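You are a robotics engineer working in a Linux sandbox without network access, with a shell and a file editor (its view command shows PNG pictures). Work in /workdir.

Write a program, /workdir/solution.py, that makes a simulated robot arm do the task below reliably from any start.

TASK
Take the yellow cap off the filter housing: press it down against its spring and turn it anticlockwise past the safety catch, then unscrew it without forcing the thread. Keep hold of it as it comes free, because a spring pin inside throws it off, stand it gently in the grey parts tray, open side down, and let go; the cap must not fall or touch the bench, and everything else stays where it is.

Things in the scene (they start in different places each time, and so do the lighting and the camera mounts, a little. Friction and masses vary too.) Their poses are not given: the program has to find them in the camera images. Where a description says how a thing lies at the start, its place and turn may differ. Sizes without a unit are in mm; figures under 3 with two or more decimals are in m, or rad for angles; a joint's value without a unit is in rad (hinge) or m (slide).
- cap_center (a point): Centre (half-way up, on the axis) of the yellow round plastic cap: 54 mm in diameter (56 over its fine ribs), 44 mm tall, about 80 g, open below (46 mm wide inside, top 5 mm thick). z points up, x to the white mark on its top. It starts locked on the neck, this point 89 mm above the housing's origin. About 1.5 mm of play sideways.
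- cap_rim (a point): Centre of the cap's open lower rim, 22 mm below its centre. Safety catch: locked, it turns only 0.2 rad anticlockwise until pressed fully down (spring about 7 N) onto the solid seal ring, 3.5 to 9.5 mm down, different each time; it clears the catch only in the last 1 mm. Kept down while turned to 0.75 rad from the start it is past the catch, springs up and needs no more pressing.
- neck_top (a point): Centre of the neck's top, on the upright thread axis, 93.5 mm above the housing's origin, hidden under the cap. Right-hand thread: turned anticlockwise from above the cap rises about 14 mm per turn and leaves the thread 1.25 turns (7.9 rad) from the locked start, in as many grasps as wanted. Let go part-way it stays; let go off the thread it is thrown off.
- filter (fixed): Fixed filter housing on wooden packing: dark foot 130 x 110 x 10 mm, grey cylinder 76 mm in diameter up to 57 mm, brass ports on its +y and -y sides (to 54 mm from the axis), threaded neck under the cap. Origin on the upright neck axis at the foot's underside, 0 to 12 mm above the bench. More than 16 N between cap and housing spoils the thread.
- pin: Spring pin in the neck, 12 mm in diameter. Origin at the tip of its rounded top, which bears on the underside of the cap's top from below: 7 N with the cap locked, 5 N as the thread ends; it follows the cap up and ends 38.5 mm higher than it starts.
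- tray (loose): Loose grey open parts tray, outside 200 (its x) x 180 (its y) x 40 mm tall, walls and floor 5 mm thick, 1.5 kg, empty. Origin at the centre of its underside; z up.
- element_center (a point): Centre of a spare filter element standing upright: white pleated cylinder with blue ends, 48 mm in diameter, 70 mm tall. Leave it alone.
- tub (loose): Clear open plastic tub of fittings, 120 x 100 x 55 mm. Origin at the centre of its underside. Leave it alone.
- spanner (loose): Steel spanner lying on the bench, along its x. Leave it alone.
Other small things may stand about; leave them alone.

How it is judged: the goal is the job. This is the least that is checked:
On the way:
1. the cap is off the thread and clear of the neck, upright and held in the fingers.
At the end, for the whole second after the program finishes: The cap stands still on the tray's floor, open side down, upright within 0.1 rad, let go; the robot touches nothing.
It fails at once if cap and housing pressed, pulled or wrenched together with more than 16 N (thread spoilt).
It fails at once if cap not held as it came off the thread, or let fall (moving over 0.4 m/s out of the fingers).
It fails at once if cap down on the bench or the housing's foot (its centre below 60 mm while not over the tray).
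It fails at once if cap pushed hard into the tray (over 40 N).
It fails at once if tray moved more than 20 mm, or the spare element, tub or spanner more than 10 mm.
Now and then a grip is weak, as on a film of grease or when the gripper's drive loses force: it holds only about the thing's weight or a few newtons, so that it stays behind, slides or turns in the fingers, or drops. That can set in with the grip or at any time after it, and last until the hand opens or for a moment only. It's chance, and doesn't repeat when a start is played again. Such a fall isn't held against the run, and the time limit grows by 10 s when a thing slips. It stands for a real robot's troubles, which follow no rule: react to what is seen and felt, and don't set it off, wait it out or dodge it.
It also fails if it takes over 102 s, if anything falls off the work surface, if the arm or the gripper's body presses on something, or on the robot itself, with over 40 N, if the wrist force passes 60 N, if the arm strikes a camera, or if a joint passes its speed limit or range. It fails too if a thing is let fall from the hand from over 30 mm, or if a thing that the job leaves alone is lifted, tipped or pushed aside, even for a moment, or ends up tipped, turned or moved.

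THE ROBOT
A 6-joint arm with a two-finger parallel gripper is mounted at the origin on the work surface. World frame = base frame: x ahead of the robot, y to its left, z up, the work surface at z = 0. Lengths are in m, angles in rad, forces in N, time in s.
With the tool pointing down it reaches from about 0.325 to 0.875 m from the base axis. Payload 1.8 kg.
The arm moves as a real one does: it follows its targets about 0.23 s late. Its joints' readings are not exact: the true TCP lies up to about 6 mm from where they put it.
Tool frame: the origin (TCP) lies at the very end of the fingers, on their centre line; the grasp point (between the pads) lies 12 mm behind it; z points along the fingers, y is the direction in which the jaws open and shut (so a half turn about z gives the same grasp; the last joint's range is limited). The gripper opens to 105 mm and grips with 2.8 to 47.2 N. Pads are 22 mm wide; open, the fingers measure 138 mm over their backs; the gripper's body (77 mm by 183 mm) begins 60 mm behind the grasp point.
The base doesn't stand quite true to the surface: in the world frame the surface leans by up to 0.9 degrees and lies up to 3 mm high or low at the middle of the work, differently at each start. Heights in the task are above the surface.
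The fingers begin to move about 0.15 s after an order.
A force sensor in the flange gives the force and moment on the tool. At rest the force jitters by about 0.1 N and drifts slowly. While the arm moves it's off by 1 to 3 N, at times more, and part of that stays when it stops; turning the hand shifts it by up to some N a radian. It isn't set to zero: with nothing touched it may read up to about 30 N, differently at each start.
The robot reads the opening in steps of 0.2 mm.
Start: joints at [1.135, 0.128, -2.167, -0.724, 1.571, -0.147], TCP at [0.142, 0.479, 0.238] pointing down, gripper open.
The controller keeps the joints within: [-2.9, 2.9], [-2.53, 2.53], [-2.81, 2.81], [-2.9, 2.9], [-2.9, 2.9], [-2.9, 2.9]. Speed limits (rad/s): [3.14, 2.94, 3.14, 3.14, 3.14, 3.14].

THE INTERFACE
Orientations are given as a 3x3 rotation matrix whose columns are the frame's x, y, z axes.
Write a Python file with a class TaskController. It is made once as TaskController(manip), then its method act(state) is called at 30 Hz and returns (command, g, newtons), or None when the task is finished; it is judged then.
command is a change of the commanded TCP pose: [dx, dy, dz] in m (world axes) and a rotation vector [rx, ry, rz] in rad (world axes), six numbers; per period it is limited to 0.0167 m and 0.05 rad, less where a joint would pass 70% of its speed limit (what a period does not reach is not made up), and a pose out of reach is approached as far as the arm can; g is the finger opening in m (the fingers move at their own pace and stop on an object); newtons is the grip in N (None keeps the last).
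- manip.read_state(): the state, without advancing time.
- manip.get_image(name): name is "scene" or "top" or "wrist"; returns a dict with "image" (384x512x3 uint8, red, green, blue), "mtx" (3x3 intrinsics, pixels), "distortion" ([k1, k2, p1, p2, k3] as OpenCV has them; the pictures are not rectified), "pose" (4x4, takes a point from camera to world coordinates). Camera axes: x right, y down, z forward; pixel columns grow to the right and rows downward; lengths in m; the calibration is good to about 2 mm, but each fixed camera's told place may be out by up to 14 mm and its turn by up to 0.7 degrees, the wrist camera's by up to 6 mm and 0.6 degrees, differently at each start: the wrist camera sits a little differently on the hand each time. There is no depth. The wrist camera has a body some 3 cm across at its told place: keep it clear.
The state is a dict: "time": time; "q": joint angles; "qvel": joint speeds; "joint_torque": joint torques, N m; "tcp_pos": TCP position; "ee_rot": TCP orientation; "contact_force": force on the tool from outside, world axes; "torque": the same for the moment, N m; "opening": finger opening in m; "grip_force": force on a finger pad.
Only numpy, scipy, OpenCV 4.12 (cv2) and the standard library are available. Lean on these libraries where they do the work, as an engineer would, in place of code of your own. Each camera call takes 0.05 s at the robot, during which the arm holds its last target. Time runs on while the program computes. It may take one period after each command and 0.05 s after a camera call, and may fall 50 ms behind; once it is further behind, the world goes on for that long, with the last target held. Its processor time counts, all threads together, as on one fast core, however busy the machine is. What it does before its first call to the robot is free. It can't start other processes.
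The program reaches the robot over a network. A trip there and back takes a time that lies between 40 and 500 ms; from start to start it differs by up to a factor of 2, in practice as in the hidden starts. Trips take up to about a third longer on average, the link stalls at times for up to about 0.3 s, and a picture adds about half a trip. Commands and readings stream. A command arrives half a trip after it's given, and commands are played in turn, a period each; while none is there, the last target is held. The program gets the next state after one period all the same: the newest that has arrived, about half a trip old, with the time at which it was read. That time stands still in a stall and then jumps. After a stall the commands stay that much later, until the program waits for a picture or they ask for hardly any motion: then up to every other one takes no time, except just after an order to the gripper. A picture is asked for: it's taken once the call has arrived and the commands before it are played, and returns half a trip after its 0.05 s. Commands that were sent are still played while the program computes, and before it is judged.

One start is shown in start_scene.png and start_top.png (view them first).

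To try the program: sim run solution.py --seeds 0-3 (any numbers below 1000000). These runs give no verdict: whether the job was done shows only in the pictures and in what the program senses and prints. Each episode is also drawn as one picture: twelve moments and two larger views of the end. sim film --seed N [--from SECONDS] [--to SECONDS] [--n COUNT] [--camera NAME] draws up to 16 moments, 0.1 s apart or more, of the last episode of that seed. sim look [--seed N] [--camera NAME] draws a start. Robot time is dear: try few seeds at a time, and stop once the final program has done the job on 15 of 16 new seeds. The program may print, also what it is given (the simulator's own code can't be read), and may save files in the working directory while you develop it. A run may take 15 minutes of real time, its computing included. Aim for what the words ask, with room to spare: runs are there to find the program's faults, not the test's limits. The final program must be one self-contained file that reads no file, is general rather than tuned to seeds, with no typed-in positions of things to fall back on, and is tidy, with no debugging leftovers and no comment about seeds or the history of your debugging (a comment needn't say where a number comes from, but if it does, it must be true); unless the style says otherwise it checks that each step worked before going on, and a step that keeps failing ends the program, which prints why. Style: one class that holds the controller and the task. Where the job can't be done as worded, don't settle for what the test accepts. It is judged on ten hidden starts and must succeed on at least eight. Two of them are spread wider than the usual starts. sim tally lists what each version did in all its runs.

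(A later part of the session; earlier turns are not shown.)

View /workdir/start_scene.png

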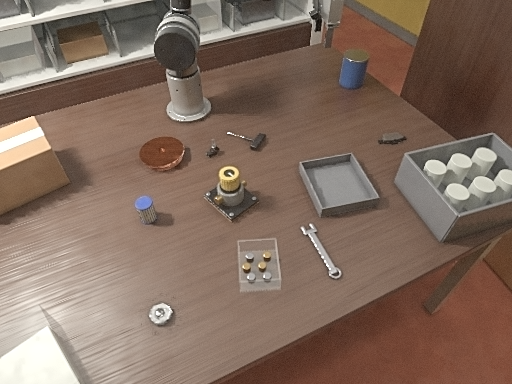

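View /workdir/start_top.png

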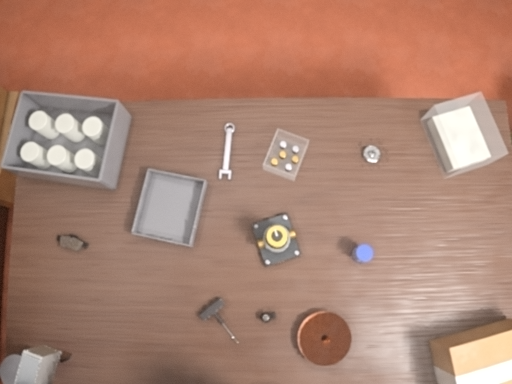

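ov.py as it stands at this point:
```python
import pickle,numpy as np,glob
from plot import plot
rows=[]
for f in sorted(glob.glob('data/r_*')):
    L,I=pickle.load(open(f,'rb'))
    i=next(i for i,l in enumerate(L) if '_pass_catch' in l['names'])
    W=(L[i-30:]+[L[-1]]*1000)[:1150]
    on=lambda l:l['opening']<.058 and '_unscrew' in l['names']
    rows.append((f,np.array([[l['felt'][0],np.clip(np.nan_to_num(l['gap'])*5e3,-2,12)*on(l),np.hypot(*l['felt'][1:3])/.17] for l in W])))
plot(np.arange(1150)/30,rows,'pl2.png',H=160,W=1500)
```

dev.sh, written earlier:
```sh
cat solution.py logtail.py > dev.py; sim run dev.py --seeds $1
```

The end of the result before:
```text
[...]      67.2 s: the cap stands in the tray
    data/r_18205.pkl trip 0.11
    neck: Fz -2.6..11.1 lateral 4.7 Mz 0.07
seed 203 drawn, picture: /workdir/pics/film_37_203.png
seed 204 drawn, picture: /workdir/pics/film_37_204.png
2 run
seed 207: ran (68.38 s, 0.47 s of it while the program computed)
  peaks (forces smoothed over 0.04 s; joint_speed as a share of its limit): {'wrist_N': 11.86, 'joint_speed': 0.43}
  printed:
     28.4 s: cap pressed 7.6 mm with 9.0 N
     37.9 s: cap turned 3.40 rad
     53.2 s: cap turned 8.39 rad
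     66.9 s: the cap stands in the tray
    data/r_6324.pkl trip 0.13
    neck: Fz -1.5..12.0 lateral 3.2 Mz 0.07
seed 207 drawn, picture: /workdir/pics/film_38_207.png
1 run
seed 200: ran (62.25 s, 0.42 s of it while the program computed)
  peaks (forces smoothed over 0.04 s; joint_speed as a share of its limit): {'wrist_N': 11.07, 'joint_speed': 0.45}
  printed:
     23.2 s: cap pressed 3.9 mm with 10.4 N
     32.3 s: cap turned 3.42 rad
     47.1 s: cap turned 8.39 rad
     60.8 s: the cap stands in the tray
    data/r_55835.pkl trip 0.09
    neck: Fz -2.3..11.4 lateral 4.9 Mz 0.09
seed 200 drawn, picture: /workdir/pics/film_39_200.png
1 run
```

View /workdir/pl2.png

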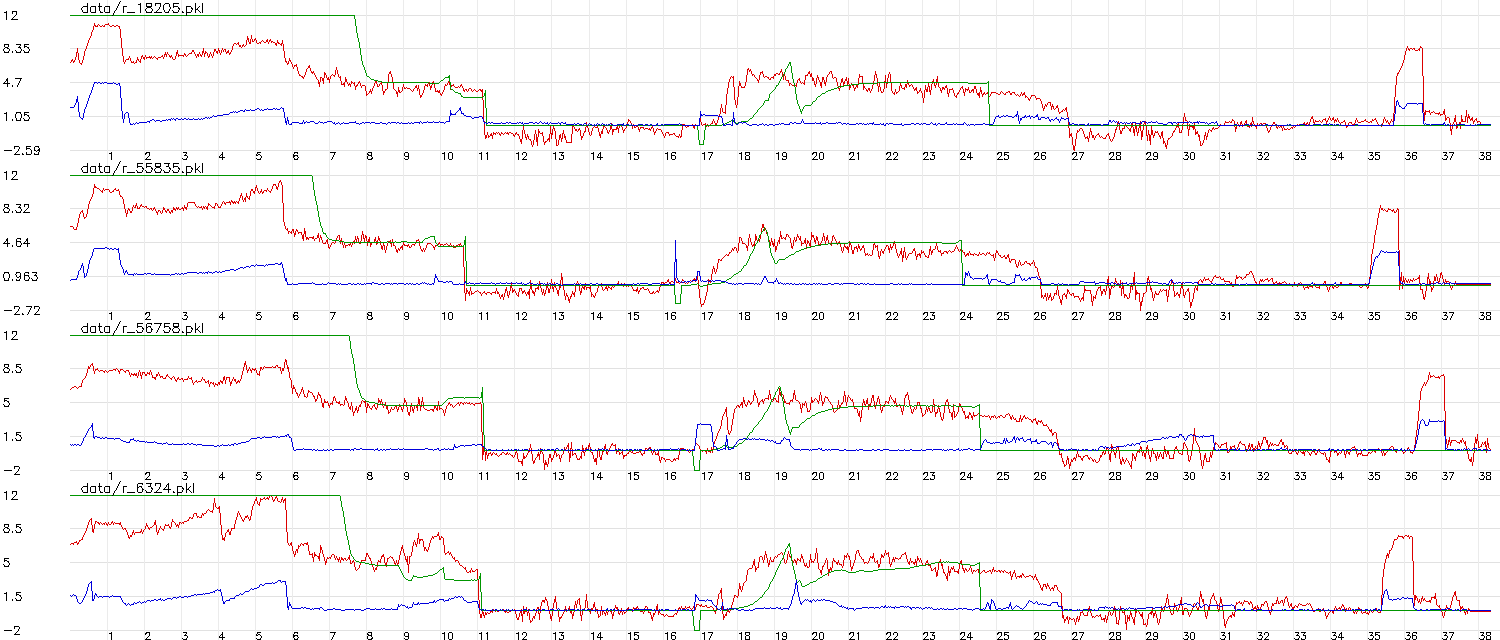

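```bash
cd /workdir; python3 - <<'E'
import pickle,numpy as np,glob
T=0;n=0
for f in glob.glob('data/r_*')+glob.glob('old/r_*'):
    L,I=pickle.load(open(f,'rb'))
    W=[i for i,l in enumerate(L) if '_follow_thread' in l['names']]
    T+=len(W)/30; last=-99
    for i in W:
        if i-25 in W and i+3 in W and i>last+20:
            dt=L[i]['time']-L[i-1]['time']; w=-L[i]['qvel'][5]
            if dt>.12 or (w<.36 and -L[i-8]['qvel'][5]>.39):
                last=i; S=L[i-3:i+20]
                print(f,'t %.1f dt %.2f minw %.2f lead %.1f gap %.2f->%.2f Fmin %.1f'%(L[i]['time'],dt,min(-l['qvel'][5] for l in S),(L[i]['p'][2]-L[i]['tcp_pos'][2])*1e3,L[i-3]['gap']*1e3,min(l['gap'] for l in S)*1e3,min(l['felt'][0] for l in S)))
print(T)
E
```

```text
old/r_11361.pkl t 52.4 dt 0.15 minw 0.50 lead -0.5 gap 0.94->0.91 Fmin 2.5
old/r_94114.pkl t 55.5 dt 0.03 minw 0.01 lead -0.4 gap 1.80->-0.01 Fmin 0.3
old/r_104019.pkl t 71.4 dt 0.13 minw 0.56 lead -0.6 gap 0.95->0.92 Fmin 3.3
old/r_37630.pkl t 69.0 dt 0.17 minw 0.27 lead 0.5 gap 0.88->0.36 Fmin 3.3
old/r_37630.pkl t 70.0 dt 0.12 minw 0.80 lead 0.2 gap 0.47->0.47 Fmin 3.0
old/r_2247.pkl t 40.0 dt 0.18 minw 0.44 lead -0.9 gap 0.49->0.49 Fmin 3.3
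old/r_2247.pkl t 43.7 dt 0.37 minw 0.02 lead -1.0 gap 0.81->0.75 Fmin 2.6
old/r_2247.pkl t 44.9 dt 0.03 minw 0.10 lead 0.5 gap 1.74->0.56 Fmin 3.0
old/r_55835.pkl t 50.6 dt 0.18 minw 0.24 lead -0.1 gap 0.31->0.31 Fmin 4.1
294.9
```

```bash
cd /workdir; mv data/r_* old/; md5sum solution.py; sh dev.sh 300-307 | grep -v -e drawn; python3 ov.py
```

View /workdir/pl2.png

```text
5ab7992e8b791376295777d67d9e880c  solution.py
seed 300: ran (64.29 s, 0.48 s of it while the program computed)
  peaks (forces smoothed over 0.04 s; joint_speed as a share of its limit): {'wrist_N': 12.05, 'joint_speed': 0.45}
  printed:
     24.9 s: cap pressed 6.7 mm with 10.6 N
     34.3 s: cap turned 3.38 rad
     49.5 s: cap turned 8.39 rad
     62.9 s: the cap stands in the tray
    data/r_116385.pkl trip 0.12
    neck: Fz -1.5..10.8 lateral 4.2 Mz 0.08
seed 301: ran (62.23 s, 0.48 s of it while the program computed)
  peaks (forces smoothed over 0.04 s; joint_speed as a share of its limit): {'wrist_N': 15.42, 'joint_speed': 0.43}
  printed:
     21.9 s: cap pressed 3.7 mm with 8.0 N
     31.2 s: cap turned 3.41 rad
     46.3 s: cap turned 8.40 rad
     60.8 s: the cap stands in the tray
    data/r_13884.pkl trip 0.13
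    neck: Fz -2.2..15.1 lateral 4.7 Mz 0.12
seed 302: ran (69.61 s, 0.49 s of it while the program computed)
  peaks (forces smoothed over 0.04 s; joint_speed as a share of its limit): {'wrist_N': 12.42, 'joint_speed': 0.5}
  printed:
     29.4 s: cap pressed 8.7 mm with 11.8 N
     39.1 s: cap turned 3.44 rad
     54.5 s: cap turned 8.40 rad
     68.1 s: the cap stands in the tray
    data/r_49747.pkl trip 0.14
    neck: Fz -1.8..12.0 lateral 4.5 Mz 0.04
seed 303: ran (61.36 s, 0.42 s of it while the program computed)
  peaks (forces smoothed over 0.04 s; joint_speed as a share of its limit): {'wrist_N': 13.75, 'joint_speed': 0.48}
  printed:
     21.7 s: cap pressed 4.8 mm with 8.0 N
     30.8 s: cap turned 3.37 rad
     45.8 s: cap turned 8.41 rad
     60.0 s: the cap stands in the tray
    data/r_53606.pkl trip 0.09
    neck: Fz -2.2..13.9 lateral 3.6 Mz 0.10
seed 304: ran (62.69 s, 0.49 s of it while the program computed)
  peaks (forces smoothed over 0.04 s; joint_speed as a share of its limit): {'wrist_N': 11.29, 'joint_speed': 0.48}
  printed:
     24.5 s: cap pressed 5.7 mm with 8.4 N
     33.7 s: cap turned 3.37 rad
     48.7 s: cap turned 8.38 rad
     61.3 s: the cap stands in the tray
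    data/r_47223.pkl trip 0.09
    neck: Fz -2.5..10.8 lateral 2.9 Mz 0.07
seed 305: ran (67.63 s, 0.5 s of it while the program computed)
  peaks (forces smoothed over 0.04 s; joint_speed as a share of its limit): {'wrist_N': 10.5, 'joint_speed': 0.46}
  printed:
     15.0 s: the cap slips in the fingers when pressed
     15.7 s: cap turned 0.01 rad
     27.4 s: cap pressed 4.1 mm with 10.0 N
     36.6 s: cap turned 3.41 rad
     51.8 s: cap turned 8.39 rad
     66.1 s: the cap stands in the tray
    data/r_107437.pkl trip 0.12
    neck: Fz -1.6..10.4 lateral 3.5 Mz 0.07
seed 306: ran (67.23 s, 0.41 s of it while the program computed)
  peaks (forces smoothed over 0.04 s; joint_speed as a share of its limit): {'wrist_N': 11.08, 'joint_speed': 0.45}
  printed:
     21.9 s: cap pressed 3.7 mm with 10.0 N
     31.1 s: cap turned 3.37 rad
     38.6 s: the cap slips in the fingers on the thread
     39.3 s: cap turned 3.50 rad
     51.5 s: cap turned 8.39 rad
     65.8 s: the cap stands in the tray
    data/r_57812.pkl trip 0.14
    neck: Fz -1.5..10.2 lateral 4.3 Mz 0.07
seed 307: ran (64.88 s, 0.36 s of it while the program computed)
  peaks (forces smoothed over 0.04 s; joint_speed as a share of its limit): {'wrist_N': 12.37, 'joint_speed': 0.46}
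  printed:
     24.2 s: cap pressed 5.1 mm with 10.9 N
     33.5 s: cap turned 3.41 rad
     48.6 s: cap turned 8.39 rad
     63.5 s: the cap stands in the tray
    data/r_70591.pkl trip 0.13
    neck: Fz -1.7..12.9 lateral 4.3 Mz 0.09
8 run
```

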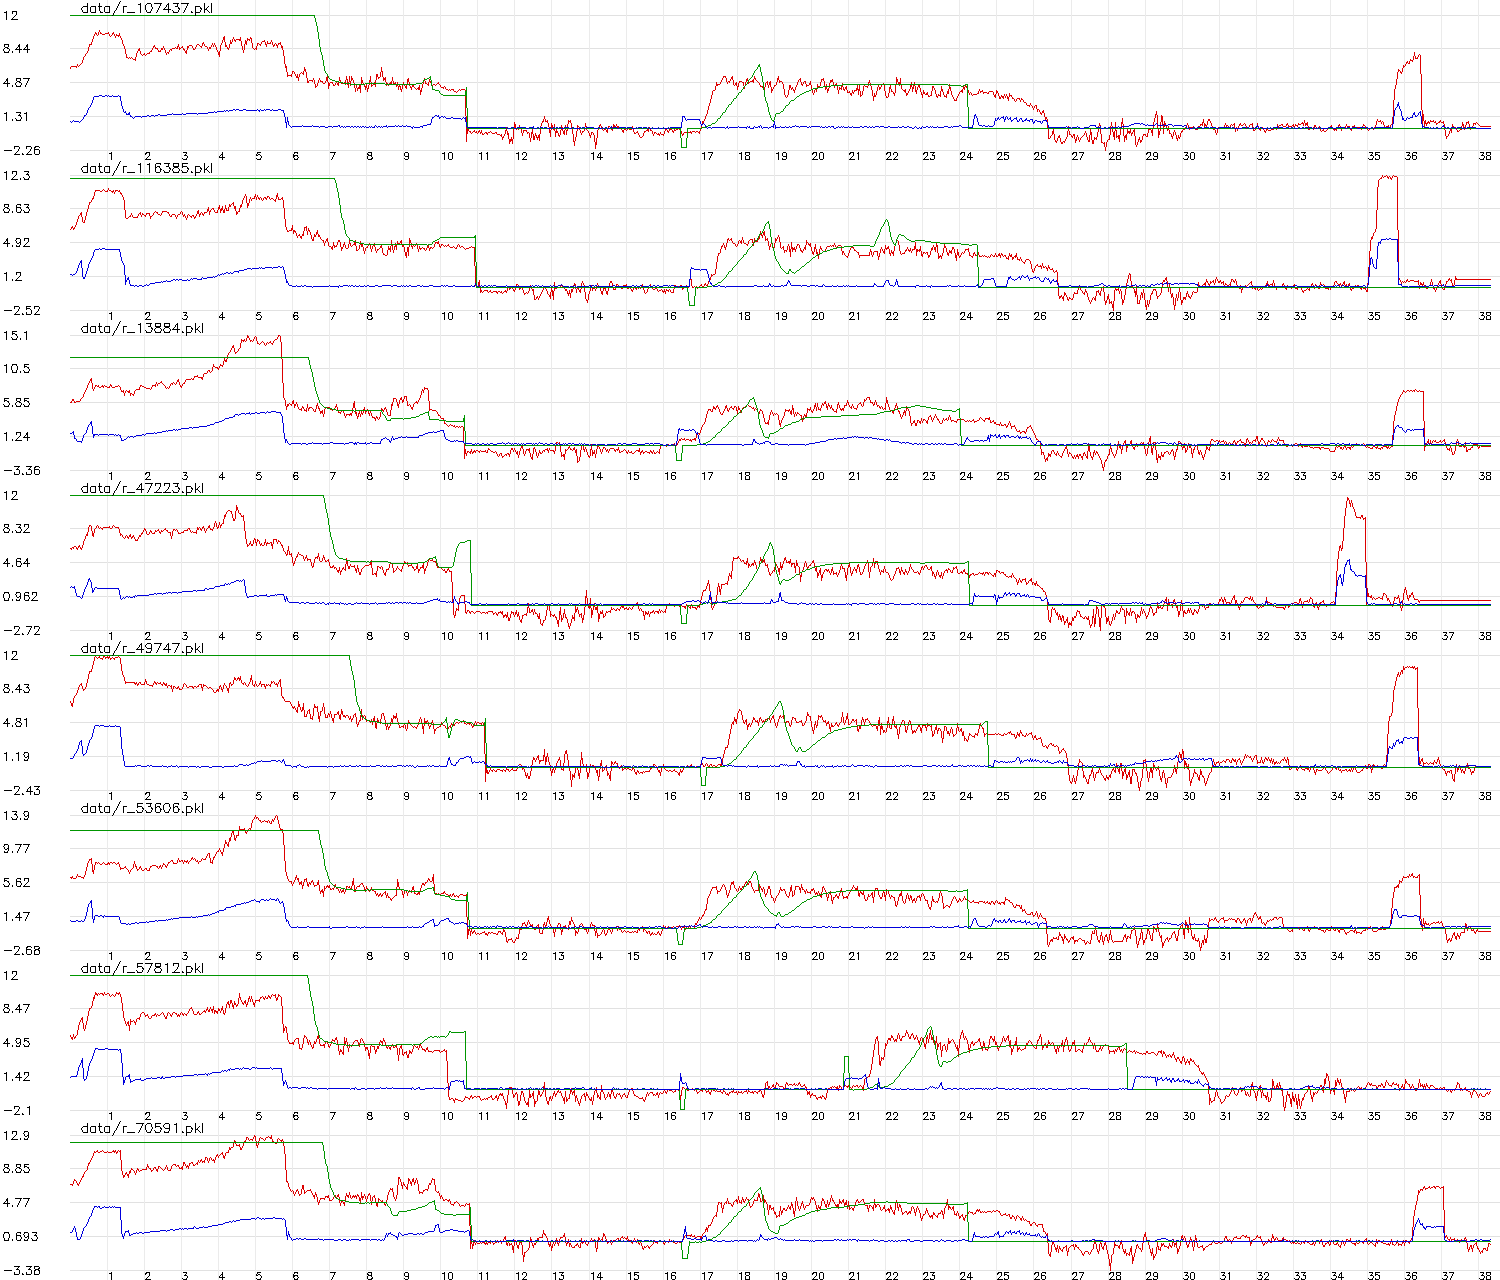

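```bash
cd /workdir; sh dev.sh 308-311 | grep -v drawn; sim run solution.py --seeds 312-315 | grep -v drawn; md5sum solution.py; python3 - <<'E'
import cv2,glob,numpy as np
o=[]
for s in range(300,316):
    im=cv2.imread(glob.glob('pics/film_*_%d.png'%s)[0])[675:]
    o.append(cv2.resize(im,None,fx=.42,fy=.42,interpolation=cv2.INTER_AREA))
cv2.imwrite('m.png',np.vstack([np.hstack(o[i*4:i*4+4]) for i in range(4)]))
E
```

View /workdir/m.png

```text
seed 308: ran (71.59 s, 0.47 s of it while the program computed)
  peaks (forces smoothed over 0.04 s; joint_speed as a share of its limit): {'wrist_N': 10.51, 'joint_speed': 0.43}
  printed:
     29.7 s: cap pressed 8.2 mm with 9.0 N
     39.4 s: cap turned 3.37 rad
     54.8 s: cap turned 8.39 rad
     70.2 s: the cap stands in the tray
    data/r_178879.pkl trip 0.14
    neck: Fz -1.2..9.6 lateral 3.2 Mz 0.05
seed 309: ran (71.55 s, 0.42 s of it while the program computed)
  peaks (forces smoothed over 0.04 s; joint_speed as a share of its limit): {'wrist_N': 10.16, 'joint_speed': 0.47}
  printed:
     30.0 s: cap pressed 9.6 mm with 9.8 N
     39.7 s: cap turned 3.37 rad
     55.0 s: cap turned 8.39 rad
     70.1 s: the cap stands in the tray
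    data/r_97560.pkl trip 0.10
    neck: Fz -1.8..10.5 lateral 3.5 Mz 0.04
seed 310: ran (62.67 s, 0.42 s of it while the program computed)
  peaks (forces smoothed over 0.04 s; joint_speed as a share of its limit): {'wrist_N': 15.03, 'joint_speed': 0.5}
  printed:
     24.3 s: cap pressed 6.2 mm with 13.9 N
     33.6 s: cap turned 3.41 rad
     48.4 s: cap turned 8.40 rad
     61.3 s: the cap stands in the tray
    data/r_77663.pkl trip 0.08
    neck: Fz -1.9..14.7 lateral 6.0 Mz 0.12
seed 311: ran (79.08 s, 0.55 s of it while the program computed)
  peaks (forces smoothed over 0.04 s; joint_speed as a share of its limit): {'wrist_N': 10.78, 'joint_speed': 0.48}
  printed:
     17.2 s: the cap slips in the fingers when pressed
     17.8 s: cap turned -0.01 rad
     26.3 s: the cap slips in the fingers when pressed
     26.9 s: cap turned -0.01 rad
     38.9 s: cap pressed 4.4 mm with 9.5 N
     48.0 s: cap turned 3.40 rad
     62.9 s: cap turned 8.41 rad
     77.6 s: the cap stands in the tray
    data/r_7735.pkl trip 0.08
    neck: Fz -2.3..9.7 lateral 4.8 Mz 0.07
4 run
seed 312: ran (76.23 s, 0.4 s of it while the program computed)
  peaks (forces smoothed over 0.04 s; joint_speed as a share of its limit): {'wrist_N': 11.05, 'joint_speed': 0.44}
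  printed:
     17.7 s: the cap slips in the fingers when pressed
     18.3 s: cap turned 0.14 rad
     37.4 s: cap pressed 9.4 mm with 10.4 N
     45.9 s: cap turned 3.40 rad
     60.9 s: cap turned 8.40 rad
     74.9 s: the cap stands in the tray
seed 313: ran (59.52 s, 0.4 s of it while the program computed)
  peaks (forces smoothed over 0.04 s; joint_speed as a share of its limit): {'wrist_N': 10.3, 'joint_speed': 0.5}
  printed:
     20.9 s: cap pressed 3.7 mm with 8.7 N
     29.9 s: cap turned 3.40 rad
     44.9 s: cap turned 8.39 rad
     58.2 s: the cap stands in the tray
seed 314: ran (78.7 s, 0.4 s of it while the program computed)
  peaks (forces smoothed over 0.04 s; joint_speed as a share of its limit): {'wrist_N': 11.6, 'joint_speed': 0.5}
  printed:
     16.9 s: the cap slips in the fingers when pressed
     17.6 s: cap turned -0.01 rad
     37.6 s: cap pressed 8.9 mm with 10.6 N
     47.3 s: cap turned 3.36 rad
     62.7 s: cap turned 8.40 rad
     77.3 s: the cap stands in the tray
seed 315: ran (65.23 s, 0.39 s of it while the program computed)
  peaks (forces smoothed over 0.04 s; joint_speed as a share of its limit): {'wrist_N': 11.29, 'joint_speed': 0.46}
  printed:
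     25.6 s: cap pressed 5.9 mm with 8.8 N
     35.0 s: cap turned 3.41 rad
     50.2 s: cap turned 8.40 rad
     63.9 s: the cap stands in the tray
4 run
5ab7992e8b791376295777d67d9e880c  solution.py
```

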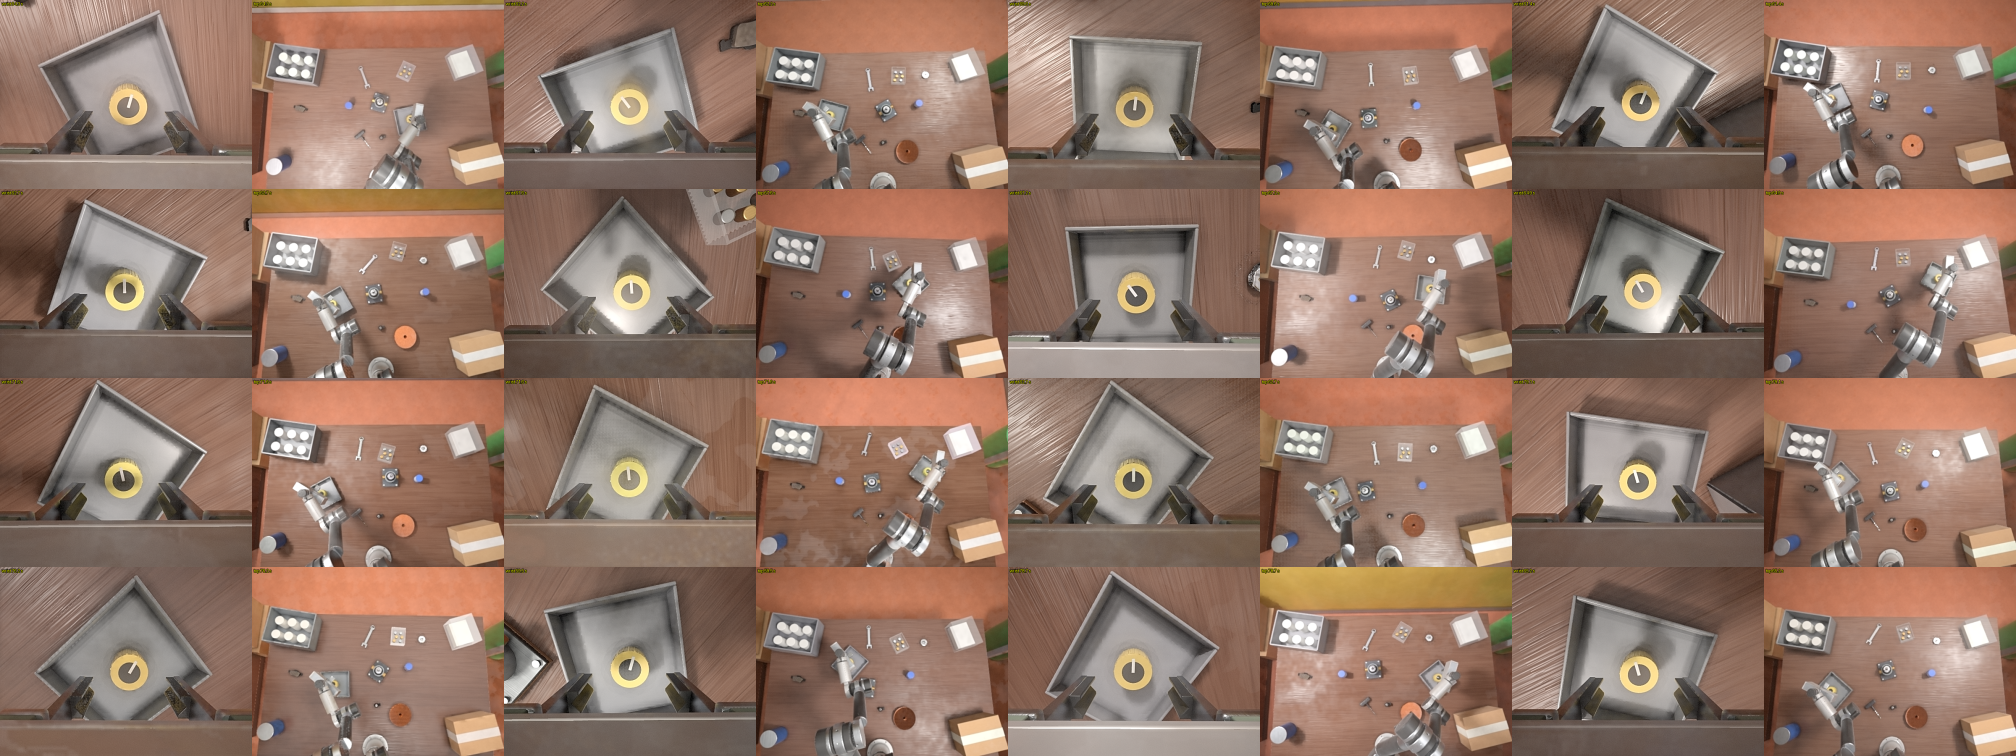

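```bash
cd /workdir; python3 - <<'E'
import pickle,numpy as np
for f,ts in (('107437',[15.0]),('57812',[38.6]),('7735',[17.2,26.3])):
    L,I=pickle.load(open('data/r_%s.pkl'%f,'rb'))
    for t in ts:
        W=[l for l in L if t-2.4<l['time']<t+.2][::6]; print(f,t,'Fz',[round(float(l['felt'][0]),1) for l in W],'grip',[round(l['grip_force']) for l in W])
E
sed -n '/def _outside_tray/,$p' solution.py; grep -n -i -e seed -e debug -e pickle -e 'open(' solution.py; sim tally solution.py | tail -8
```

```text
107437 15.0 Fz [0.2, 0.6, 0.9, -0.3, -0.3, 0.2, -0.1, -0.0, -0.1, -0.2, -1.2, 0.1] grip [0, 0, 0, 0, 0, 0, 0, 0, 0, 0, 10, 5]
57812 38.6 Fz [-0.7, -0.9, -0.7, -0.1, -0.7, -1.2, -0.3, -0.4, -0.3, -0.2, -0.3, 0.1] grip [0, 0, 0, 0, 0, 0, 0, 0, 0, 0, 10, 3]
7735 17.2 Fz [-0.0, 0.2, 0.8, 1.0, 1.2, 1.5, 1.3, 1.4, 1.1, 1.1, 1.1, 1.0, 1.0] grip [10, 10, 10, 10, 10, 10, 10, 10, 10, 10, 10, 10, 10]
7735 26.3 Fz [-0.1, -0.2, 0.4, 0.7, 0.5, 0.7, 0.9, 0.8, 0.6, 0.9, 0.4, 0.8, 0.5] grip [7, 7, 7, 7, 7, 7, 7, 7, 7, 7, 7, 7, 7]
    def _outside_tray(self, places):
        """How far places (x + iy) lie outside the tray's outline; negative inside."""
        local = (places - complex(*self.tray)) * np.exp(-1j * self.tray_yaw)
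        return np.maximum(np.abs(local.real) - self.TRAY_SIZE[0] / 2, np.abs(local.imag) - self.TRAY_SIZE[1] / 2)

    def _cap_in_tray(self):
        on_floor = abs(self.top[2] - self.TRAY_FLOOR - self.CAP_HEIGHT) < 0.02
        return on_floor and self._outside_tray(complex(*self.top[:2])) < 0

    def _find_fallen_cap(self):
        """Search the way from housing to tray with the wrist camera, and hover over the cap."""
        self.opening = self.AJAR
        travel_height = self.locked_top + 0.09
        yield from self._move(np.r_[self.pos[:2], max(self.pos[2], travel_height)], speed=0.25)
        middle = (self.axis + self.tray) / 2
        for wrist in (0.0, -1.5):
            yield from self._move(np.r_[middle, 0.33], self._heading_for(wrist, middle))
            yield from self._hold(0.3)
            picture = self._picture("wrist")
            on_bench = self._spot_cap(picture, np.r_[middle, self.CAP_HEIGHT], 0.36, 0.003)
            on_pin = self._spot_cap(picture, np.r_[self.axis, self.locked_top + 0.038], 0.03, 0.003)
            rough, score = max(on_bench, on_pin, key=lambda spot: spot[1])
            if score > 15:
                break
        else:
            raise RuntimeError("no cap with its top up is in sight")
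        if not self.REACH[0] < np.linalg.norm(rough[:2]) < self.REACH[1] - 0.03:
            raise RuntimeError("the fallen cap is out of reach")
        heading, _ = self._roomiest_heading(rough)
        yield from self._move(np.r_[rough[:2], travel_height], heading)
        yield from self._move(np.r_[rough[:2], rough[2] + 0.06], speed=0.25)
        if (yield from self._look(rough)) is None:
            raise RuntimeError("the fallen cap does not stand upright")

    def _roomiest_heading(self, top):
        """The heading that keeps the hand furthest from tray and housing, and the room it leaves."""
        headings = self._heading_for(np.linspace(-1.6, 1.6, 33), top)
        turned = np.exp(1j * headings)[:, None]
        place, axis = complex(*top[:2]), complex(*self.axis)
        fingers = place + turned * [x + 1j * y for x in (-0.011, 0.011) for y in (-0.056, -0.04, 0.04, 0.056)]
        body = place + turned * [x + 1j * y for x in (-0.039, 0.039) for y in np.linspace(-0.092, 0.092, 9)]
        room = np.min(np.c_[np.abs(self._outside_tray(fingers)), np.abs(fingers - axis) - 0.06,
                            np.abs(body - axis) - 0.025], axis=1)
        return headings[room.argmax()], room.max()

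    def _pick_up(self):
        """Take the upright cap that the hand hovers over, and raise it to carrying height."""
        error = self.camera_error * np.exp(1j * self.heading)
        top = self.top - [error.real, error.imag, 0.0]
        heading, room = self._roomiest_heading(top)
        on_pin = top[2] > self.locked_top
        if room < 0.003 and not on_pin:
            raise RuntimeError("the fingers have no room beside the fallen cap")
        yield from self._move(top + 0.012 * self.UP, heading, speed=0.12)
        yield from self._hold(0.6)
        self._zero_sensor()
        if (yield from self._feel_down(top[2] - self.GRASP_DEPTH + 0.004, 0.012, 4.0)):
            raise RuntimeError("the fingers meet something beside the fallen cap")
        for _ in range(3):
            if (yield from self._close(self.GRIP_CARRY)) and not self._grip_weak():
                yield from self._move(np.r_[top[:2], self.locked_top + self.LIFT], speed=0.15)
                return
            yield from self._open(self.AJAR)
        raise RuntimeError("the fingers get no hold of the fallen cap")

    # ------------------------------------------------------------------ motion

    def _outward(self):
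        return np.array([np.cos(self.state["q"][0]), np.sin(self.state["q"][0]), 0.0])

    def _orientation(self):
        lean = Rotation.from_rotvec(self.pitch * np.cross(self.UP, self._outward()))
        return lean * Rotation.from_euler("xz", [np.pi, self.heading])

    def _heading_for(self, wrist, place):
        """The heading at which the last joint is at `wrist` with the TCP over `place`."""
        tcp, base = self.state["tcp_pos"], self.state["q"][0]
        sideways = tcp[1] * np.cos(base) - tcp[0] * np.sin(base)
        return np.arctan2(place[1], place[0]) - np.arcsin(sideways / np.hypot(place[0], place[1])) - wrist

    def _step(self, pos, heading, pitch):
        shift, before = pos - self.pos, self.rot
        self.pos, self.heading, self.pitch = pos, heading, pitch
        self.rot = self._orientation()
        yield np.r_[shift, (self.rot * before.inv()).as_rotvec()], self.opening, float(self.grip)

    def _hold(self, seconds):
        for _ in range(max(1, round(seconds / self.DT))):
            yield from self._step(self.pos, self.heading, self.pitch)

    def _wait_until(self, condition, seconds):
        for _ in range(round(seconds / self.DT)):
            if condition():
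                return True
            yield from self._hold(self.DT)
        return False

    def _move(self, pos, heading=None, pitch=0.0, speed=0.35):
        """Move with smooth ramps, on an arc about the base so as to stay within reach."""
        def polar(place):
            return np.r_[np.hypot(place[0], place[1]), np.arctan2(place[1], place[0]), place[2]]

        start = np.r_[polar(self.pos), self.heading, self.pitch]
        way = np.r_[polar(pos), self.heading if heading is None else heading, pitch] - start
        length = np.linalg.norm(way[:3] * [1.0, start[0] + way[0] / 2, 1.0])
        cruise = max(length / speed, abs(way[3]) / 1.35, abs(way[3] - way[1]) / 1.6, 0.1)
        pace = np.convolve(np.ones(int(np.ceil(cruise / self.DT))), np.hanning(17)[1:-1])
        for share in np.cumsum(pace) / pace.sum():
            radius, azimuth, height, *turns = start + share * way
            yield from self._step(np.array([radius * np.cos(azimuth), radius * np.sin(azimuth), height]), *turns)

    def _lean(self, height, outward=0.0):
        """How much the tool pitches when shoulder and wrist alone make this small move."""
        _, shoulder, elbow, wrist = self.state["q"][:4]
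        sweeps = 1j * self.LINKS * np.exp(1j * np.cumsum([shoulder, -elbow, wrist]))
        by_joint = np.array([sweeps.sum(), sweeps[2]])
        return np.linalg.solve([by_joint.real, by_joint.imag], [height, outward]).sum()

    def _rise(self, height, turn=0.0, outward=0.0):
        """One period along the neck's axis. The elbow is left out: under load it would stick,
        and the hand would drift sideways."""
        yield from self._step(self.pos + height * self.UP + outward * self._outward(),
                              self.heading + turn, self.pitch + self._lean(height, outward))

    def _park(self):
        """Put the target where the arm is: at rest the servos would close on the old one."""
        outward, error = self._outward(), self.state["tcp_pos"] - self.pos
        pos = self.pos + (error @ outward) * outward + error[2] * self.UP
        yield from self._step(pos, self.heading, -np.asarray(self.state["ee_rot"])[:, 2] @ outward)

    def _take_back_turn(self, extra):
        """Withdraw the turn that is ordered but not yet made, and `extra` more."""
        turn = self._turn_read() - extra - self._turn_ordered()
        periods = int(abs(turn) / 0.045) + 1
        for _ in range(periods):
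            yield from self._rise(0.0, turn / periods)

    def _close(self, newtons):
        self.opening, self.grip = self.SHUT, newtons
        yield from self._wait_until(lambda: self._holding() and self.state["grip_force"] > 0.7 * newtons,
                                    1.0 + self.trip)
        yield from self._hold(0.15)
        return self._holding()

    def _open(self, opening):
        self.opening = opening
        if not (yield from self._wait_until(lambda: self.state["opening"] > opening - 0.01, 2.5)):
            raise RuntimeError("the fingers do not open")

    # ------------------------------------------------------------------ touch

    def _holding(self):
        return abs(self.state["opening"] - 2 * self.CAP_RADIUS) < 0.005

    def _grip_weak(self):
        return self.state["grip_force"] < 0.7 * self.GRIP_TURN

    def _turn_ordered(self):
        return self.turn_at_heading_zero + self.heading

    def _turn_read(self):
        return self.turn_at_wrist_zero - self.state["q"][5]

    @staticmethod
    def _bias_terms(wrist):
        return np.c_[np.ones_like(wrist), wrist, np.cos(wrist), np.sin(wrist)]

    def _felt(self, count):
        """Upward force and tool moments over the last readings, less the sensor's offset."""
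        samples = np.array([self.history[-i] for i in range(1, count + 1)])
        return np.mean(samples[:, 3:] - self._bias_terms(samples[:, 1]) @ self.bias, axis=0)

    def _zero_sensor(self):
        self.bias[0] += self._felt(8)

    def _load(self, count):
        return self._felt(count)[0]

    def _jammed(self, twist=0.2):
        moment = self._felt(2)[1:]
        return abs(moment[2]) > twist or np.hypot(*moment[:2]) > 8.0 * self.SENSOR_LEVER

    # ------------------------------------------------------------------ sight

    def _picture(self, camera):
        """Take a picture; the wait for it, one and a half trips, tells the network's delay."""
        before = self.manip.read_state()["time"]
        picture = self.manip.get_image(camera)
        self.state = self.manip.read_state()
        trip = np.clip((self.state["time"] - before - 0.05) / 1.5, 0.04, 0.7)
        self.trip = 0.7 * self.trip + 0.3 * trip if self.trip else trip
        return picture

    def _look(self, guess):
        """Let the arm settle and look for the cap's top near `guess`. Returns the mark's heading."""
        yield from self._hold(0.4)
        for _ in range(2):
            picture = self._picture("wrist")
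            eye = picture["pose"][:3, 3]
            for scale in (1.0, 0.84, 1.16):
                centre, score = self._spot_cap(picture, eye + scale * (guess - eye), 0.075, 0.0015)
                found = self._fit_cap(picture, centre) if score > 15 else None
                if found:
                    self.top, mark = found
                    return mark
            yield from self._hold(0.2)
        return None

    def _require_cap(self):
        mark = yield from self._look(self.top)
        if mark is None:
            raise RuntimeError("the wrist camera does not see the cap's top")
        return mark

    def _read_turn(self):
        """Read the cap's turn from its mark; its height tells the whole turns."""
        self.top = self.pos + self.GRASP_DEPTH * self.UP
        mark = yield from self._require_cap()
        by_height = max(self.top[2] - self.locked_top, 0.0) / self.LEAD
        self.turn = by_height + (mark - self.locked_mark - by_height + np.pi) % (2 * np.pi) - np.pi

    def _depth_in_hand(self):
        """How far the cap's top is above the fingertips, or None if it is not in the hand."""
        mark = yield from self._look(self.pos + self.GRASP_DEPTH * self.UP)
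        if mark is None or not self._holding():
            return None
        return self.top[2] - self.state["tcp_pos"][2]

    @staticmethod
    def _sample(picture, points):
        """The picture's colours at a two-dimensional array of world points."""
        pose, mtx = picture["pose"], picture["mtx"]
        k1, k2, _, _, k3 = picture["distortion"]
        local = (points - pose[:3, 3]) @ pose[:3, :3]
        flat = local[..., :2] / np.maximum(local[..., 2:], 1e-3)
        r2 = np.minimum(np.sum(flat ** 2, axis=-1, keepdims=True), 1.5)
        pixels = flat * (1 + r2 * (k1 + r2 * (k2 + r2 * k3))) * np.diag(mtx)[:2] + mtx[:2, 2]
        return cv2.remap(picture["image"], pixels.astype(np.float32), None, cv2.INTER_LINEAR).astype(np.float32)

    @staticmethod
    def _grid(half, pitch):
        side = np.arange(-round(half / pitch), round(half / pitch) + 1) * pitch
        x, y = np.meshgrid(side, side, indexing="ij")
        return np.stack([x, y, np.zeros_like(x)], axis=-1)

    @staticmethod
    def _mean_over(mask):
        return (mask / mask.sum()).astype(np.float32)

    def _spot_cap(self, picture, around, half, pitch):
        """The best match for the cap's yellow ring on the level plane through `around`, and its score."""
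        points = around + self._grid(half, pitch)
        rgb = self._sample(picture, points)
        yellow = np.minimum(rgb[..., 0], rgb[..., 1]) - rgb[..., 2]
        radius = np.linalg.norm(self._grid(0.035, pitch), axis=-1)
        kernel = (self._mean_over((radius > self.DISC_RADIUS) & (radius < self.CAP_RADIUS))
                  - 0.6 * self._mean_over(radius < self.DISC_RADIUS - 0.003)
                  - 0.4 * self._mean_over((radius > 0.030) & (radius < 0.035)))
        score = cv2.filter2D(yellow, -1, kernel)
        best = np.unravel_index(score.argmax(), score.shape)
        return points[best], score[best]

    def _fit_cap(self, picture, centre):
        """Fit the dark disc's edge: its size gives the distance. Returns centre and mark, or None."""
        eye = picture["pose"][:3, 3]
        angles = np.radians(np.arange(0, 360, 2))
        rays = np.c_[np.cos(angles), np.sin(angles), np.zeros_like(angles)]
        for band in (0.005, 0.003):
            radii = self.DISC_RADIUS + np.arange(-band, band, 0.0001)
            rgb = self._sample(picture, centre + rays[:, None] * radii[:, None])
            slope = np.gradient(cv2.GaussianBlur(rgb[..., 0] + rgb[..., 1], (9, 1), 0), axis=1)
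            edge = rays[:, :2] * radii[slope.argmax(axis=1), None]
            fit = least_squares(lambda c: np.hypot(*(edge - c[:2]).T) - c[2], [0, 0, self.DISC_RADIUS],
                                loss="cauchy", f_scale=0.0002, x_scale=0.001)
            centre = eye + (centre + np.r_[fit.x[:2], 0] - eye) * self.DISC_RADIUS / fit.x[2]
        if np.mean(np.abs(fit.fun) < 0.0004) < 0.55:
            return None
        blue = self._sample(picture, centre + rays[:, None] * np.linspace(0.005, 0.013, 16)[:, None])[..., 2]
        line = blue.mean(axis=1)
        line -= (np.roll(line, 18) + np.roll(line, -18)) / 2
        line = cv2.GaussianBlur(np.tile(line, 3)[None], (0, 0), 3)[0, len(line):-len(line)]
        weight = np.clip(line - 0.6 * line.max(), 0, None)
        return centre, np.arctan2(weight @ rays[:, 1], weight @ rays[:, 0])

    def _find_tray(self, picture):
        """Centre and yaw of the tray-sized rectangle that is greyer than its surroundings on all four sides."""
        pitch = 0.005
        points = np.array([np.mean(self.REACH), 0.0, self.TRAY_HEIGHT / 2]) + self._grid(0.7, pitch)
        rgb = cv2.blur(self._sample(picture, points), (2, 2))
        colour = (rgb.max(axis=-1) - rgb.min(axis=-1)) / (rgb.max(axis=-1) + 10)
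        grey = np.clip((0.26 - colour) / 0.22, 0, 1)
        distance = np.hypot(points[..., 0], points[..., 1])
        reachable = (distance > self.REACH[0]) & (distance < self.REACH[1])
        local = self._grid(0.16, pitch)
        half = np.array(self.TRAY_SIZE) / 2
        best_score, best_pose = 0.0, None
        for yaw in np.radians(np.arange(0, 180, 7.5)):
            along = local @ Rotation.from_euler("z", yaw).as_matrix()[:, :2]
            sides = []
            for axis in (0, 1):
                beside = np.abs(along[..., 1 - axis]) < half[1 - axis]
                for sign in (1, -1):
                    out = sign * along[..., axis] - half[axis]
                    kernel = (self._mean_over(beside & (out > -0.025) & (out < 0))
                              - self._mean_over(beside & (out > 0.004) & (out < 0.025)))
                    sides.append(cv2.filter2D(grey, -1, kernel))
            filled = cv2.filter2D(grey, -1, self._mean_over(np.all(np.abs(along) < half, axis=-1)))
            score = (np.mean(sides, axis=0) + np.min(sides, axis=0)) / 2 * filled * reachable
            index = np.unravel_index(score.argmax(), score.shape)
            if score[index] > best_score:
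                best_score, best_pose = score[index], (points[index][:2], yaw)
        if best_score < 0.12:
            raise RuntimeError("the top camera shows no tray")
        return best_pose
330:        yield from self._open(self.AJAR)
393:        yield from self._open(self.AJAR)
476:            yield from self._open(self.AJAR)
558:    def _open(self, opening):
version 14, injA.py: 1 runs, on seeds 101; peak wrist force 11 N, highest fall 0 mm, largest shift of a thing to be left alone 0 mm
version 15, injB.py: 1 runs, on seeds 103; peak wrist force 11 N, highest fall 0 mm, largest shift of a thing to be left alone 0 mm
version 16, rep8.py: 1 runs, on seeds 103; peak wrist force 11 N, highest fall 0 mm, largest shift of a thing to be left alone 0 mm
version 17, rep11.py: 1 runs, on seeds 4; peak wrist force 4 N, highest fall 0 mm, largest shift of a thing to be left alone 0 mm
version 18, injA.py: 1 runs, on seeds 4; peak wrist force 14 N, highest fall 0 mm, largest shift of a thing to be left alone 0 mm
version 19, dev.py: 8 runs, on seeds 200-207; peak wrist force 14 N, highest fall 0 mm, largest shift of a thing to be left alone 0 mm
version 20, dev.py: 16 runs, on seeds 200,203-204,207,300-311; peak wrist force 15 N, highest fall 0 mm, largest shift of a thing to be left alone 0 mm
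version 21, solution.py as it stands: 4 runs, on seeds 312-315; peak wrist force 12 N, highest fall 0 mm, largest shift of a thing to be left alone 0 mm
```

```bash
cd /workdir; sim tally | head -14; rm -rf __pycache__
```

```text
versions 1-9: 15 runs
version 10, injA.py: 1 runs, on seeds 12; peak wrist force 11 N, highest fall 0 mm, largest shift of a thing to be left alone 0 mm
version 11, injB.py: 1 runs, on seeds 8; peak wrist force 11 N, highest fall 22 mm, largest shift of a thing to be left alone 0 mm
version 12, dev.py: 4 runs, on seeds 100-103; peak wrist force 24 N, highest fall 0 mm, largest shift of a thing to be left alone 0 mm
version 13, dev.py: 1 runs, on seeds 100; peak wrist force 12 N, highest fall 0 mm, largest shift of a thing to be left alone 0 mm
version 14, injA.py: 1 runs, on seeds 101; peak wrist force 11 N, highest fall 0 mm, largest shift of a thing to be left alone 0 mm
version 15, injB.py: 1 runs, on seeds 103; peak wrist force 11 N, highest fall 0 mm, largest shift of a thing to be left alone 0 mm
version 16, rep8.py: 1 runs, on seeds 103; peak wrist force 11 N, highest fall 0 mm, largest shift of a thing to be left alone 0 mm
version 17, rep11.py: 1 runs, on seeds 4; peak wrist force 4 N, highest fall 0 mm, largest shift of a thing to be left alone 0 mm
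version 18, injA.py: 1 runs, on seeds 4; peak wrist force 14 N, highest fall 0 mm, largest shift of a thing to be left alone 0 mm
version 19, dev.py: 8 runs, on seeds 200-207; peak wrist force 14 N, highest fall 0 mm, largest shift of a thing to be left alone 0 mm
version 20, dev.py: 16 runs, on seeds 200,203-204,207,300-311; peak wrist force 15 N, highest fall 0 mm, largest shift of a thing to be left alone 0 mm
version 21, solution.py as it stands: 4 runs, on seeds 312-315; peak wrist force 12 N, highest fall 0 mm, largest shift of a thing to be left alone 0 mm
```

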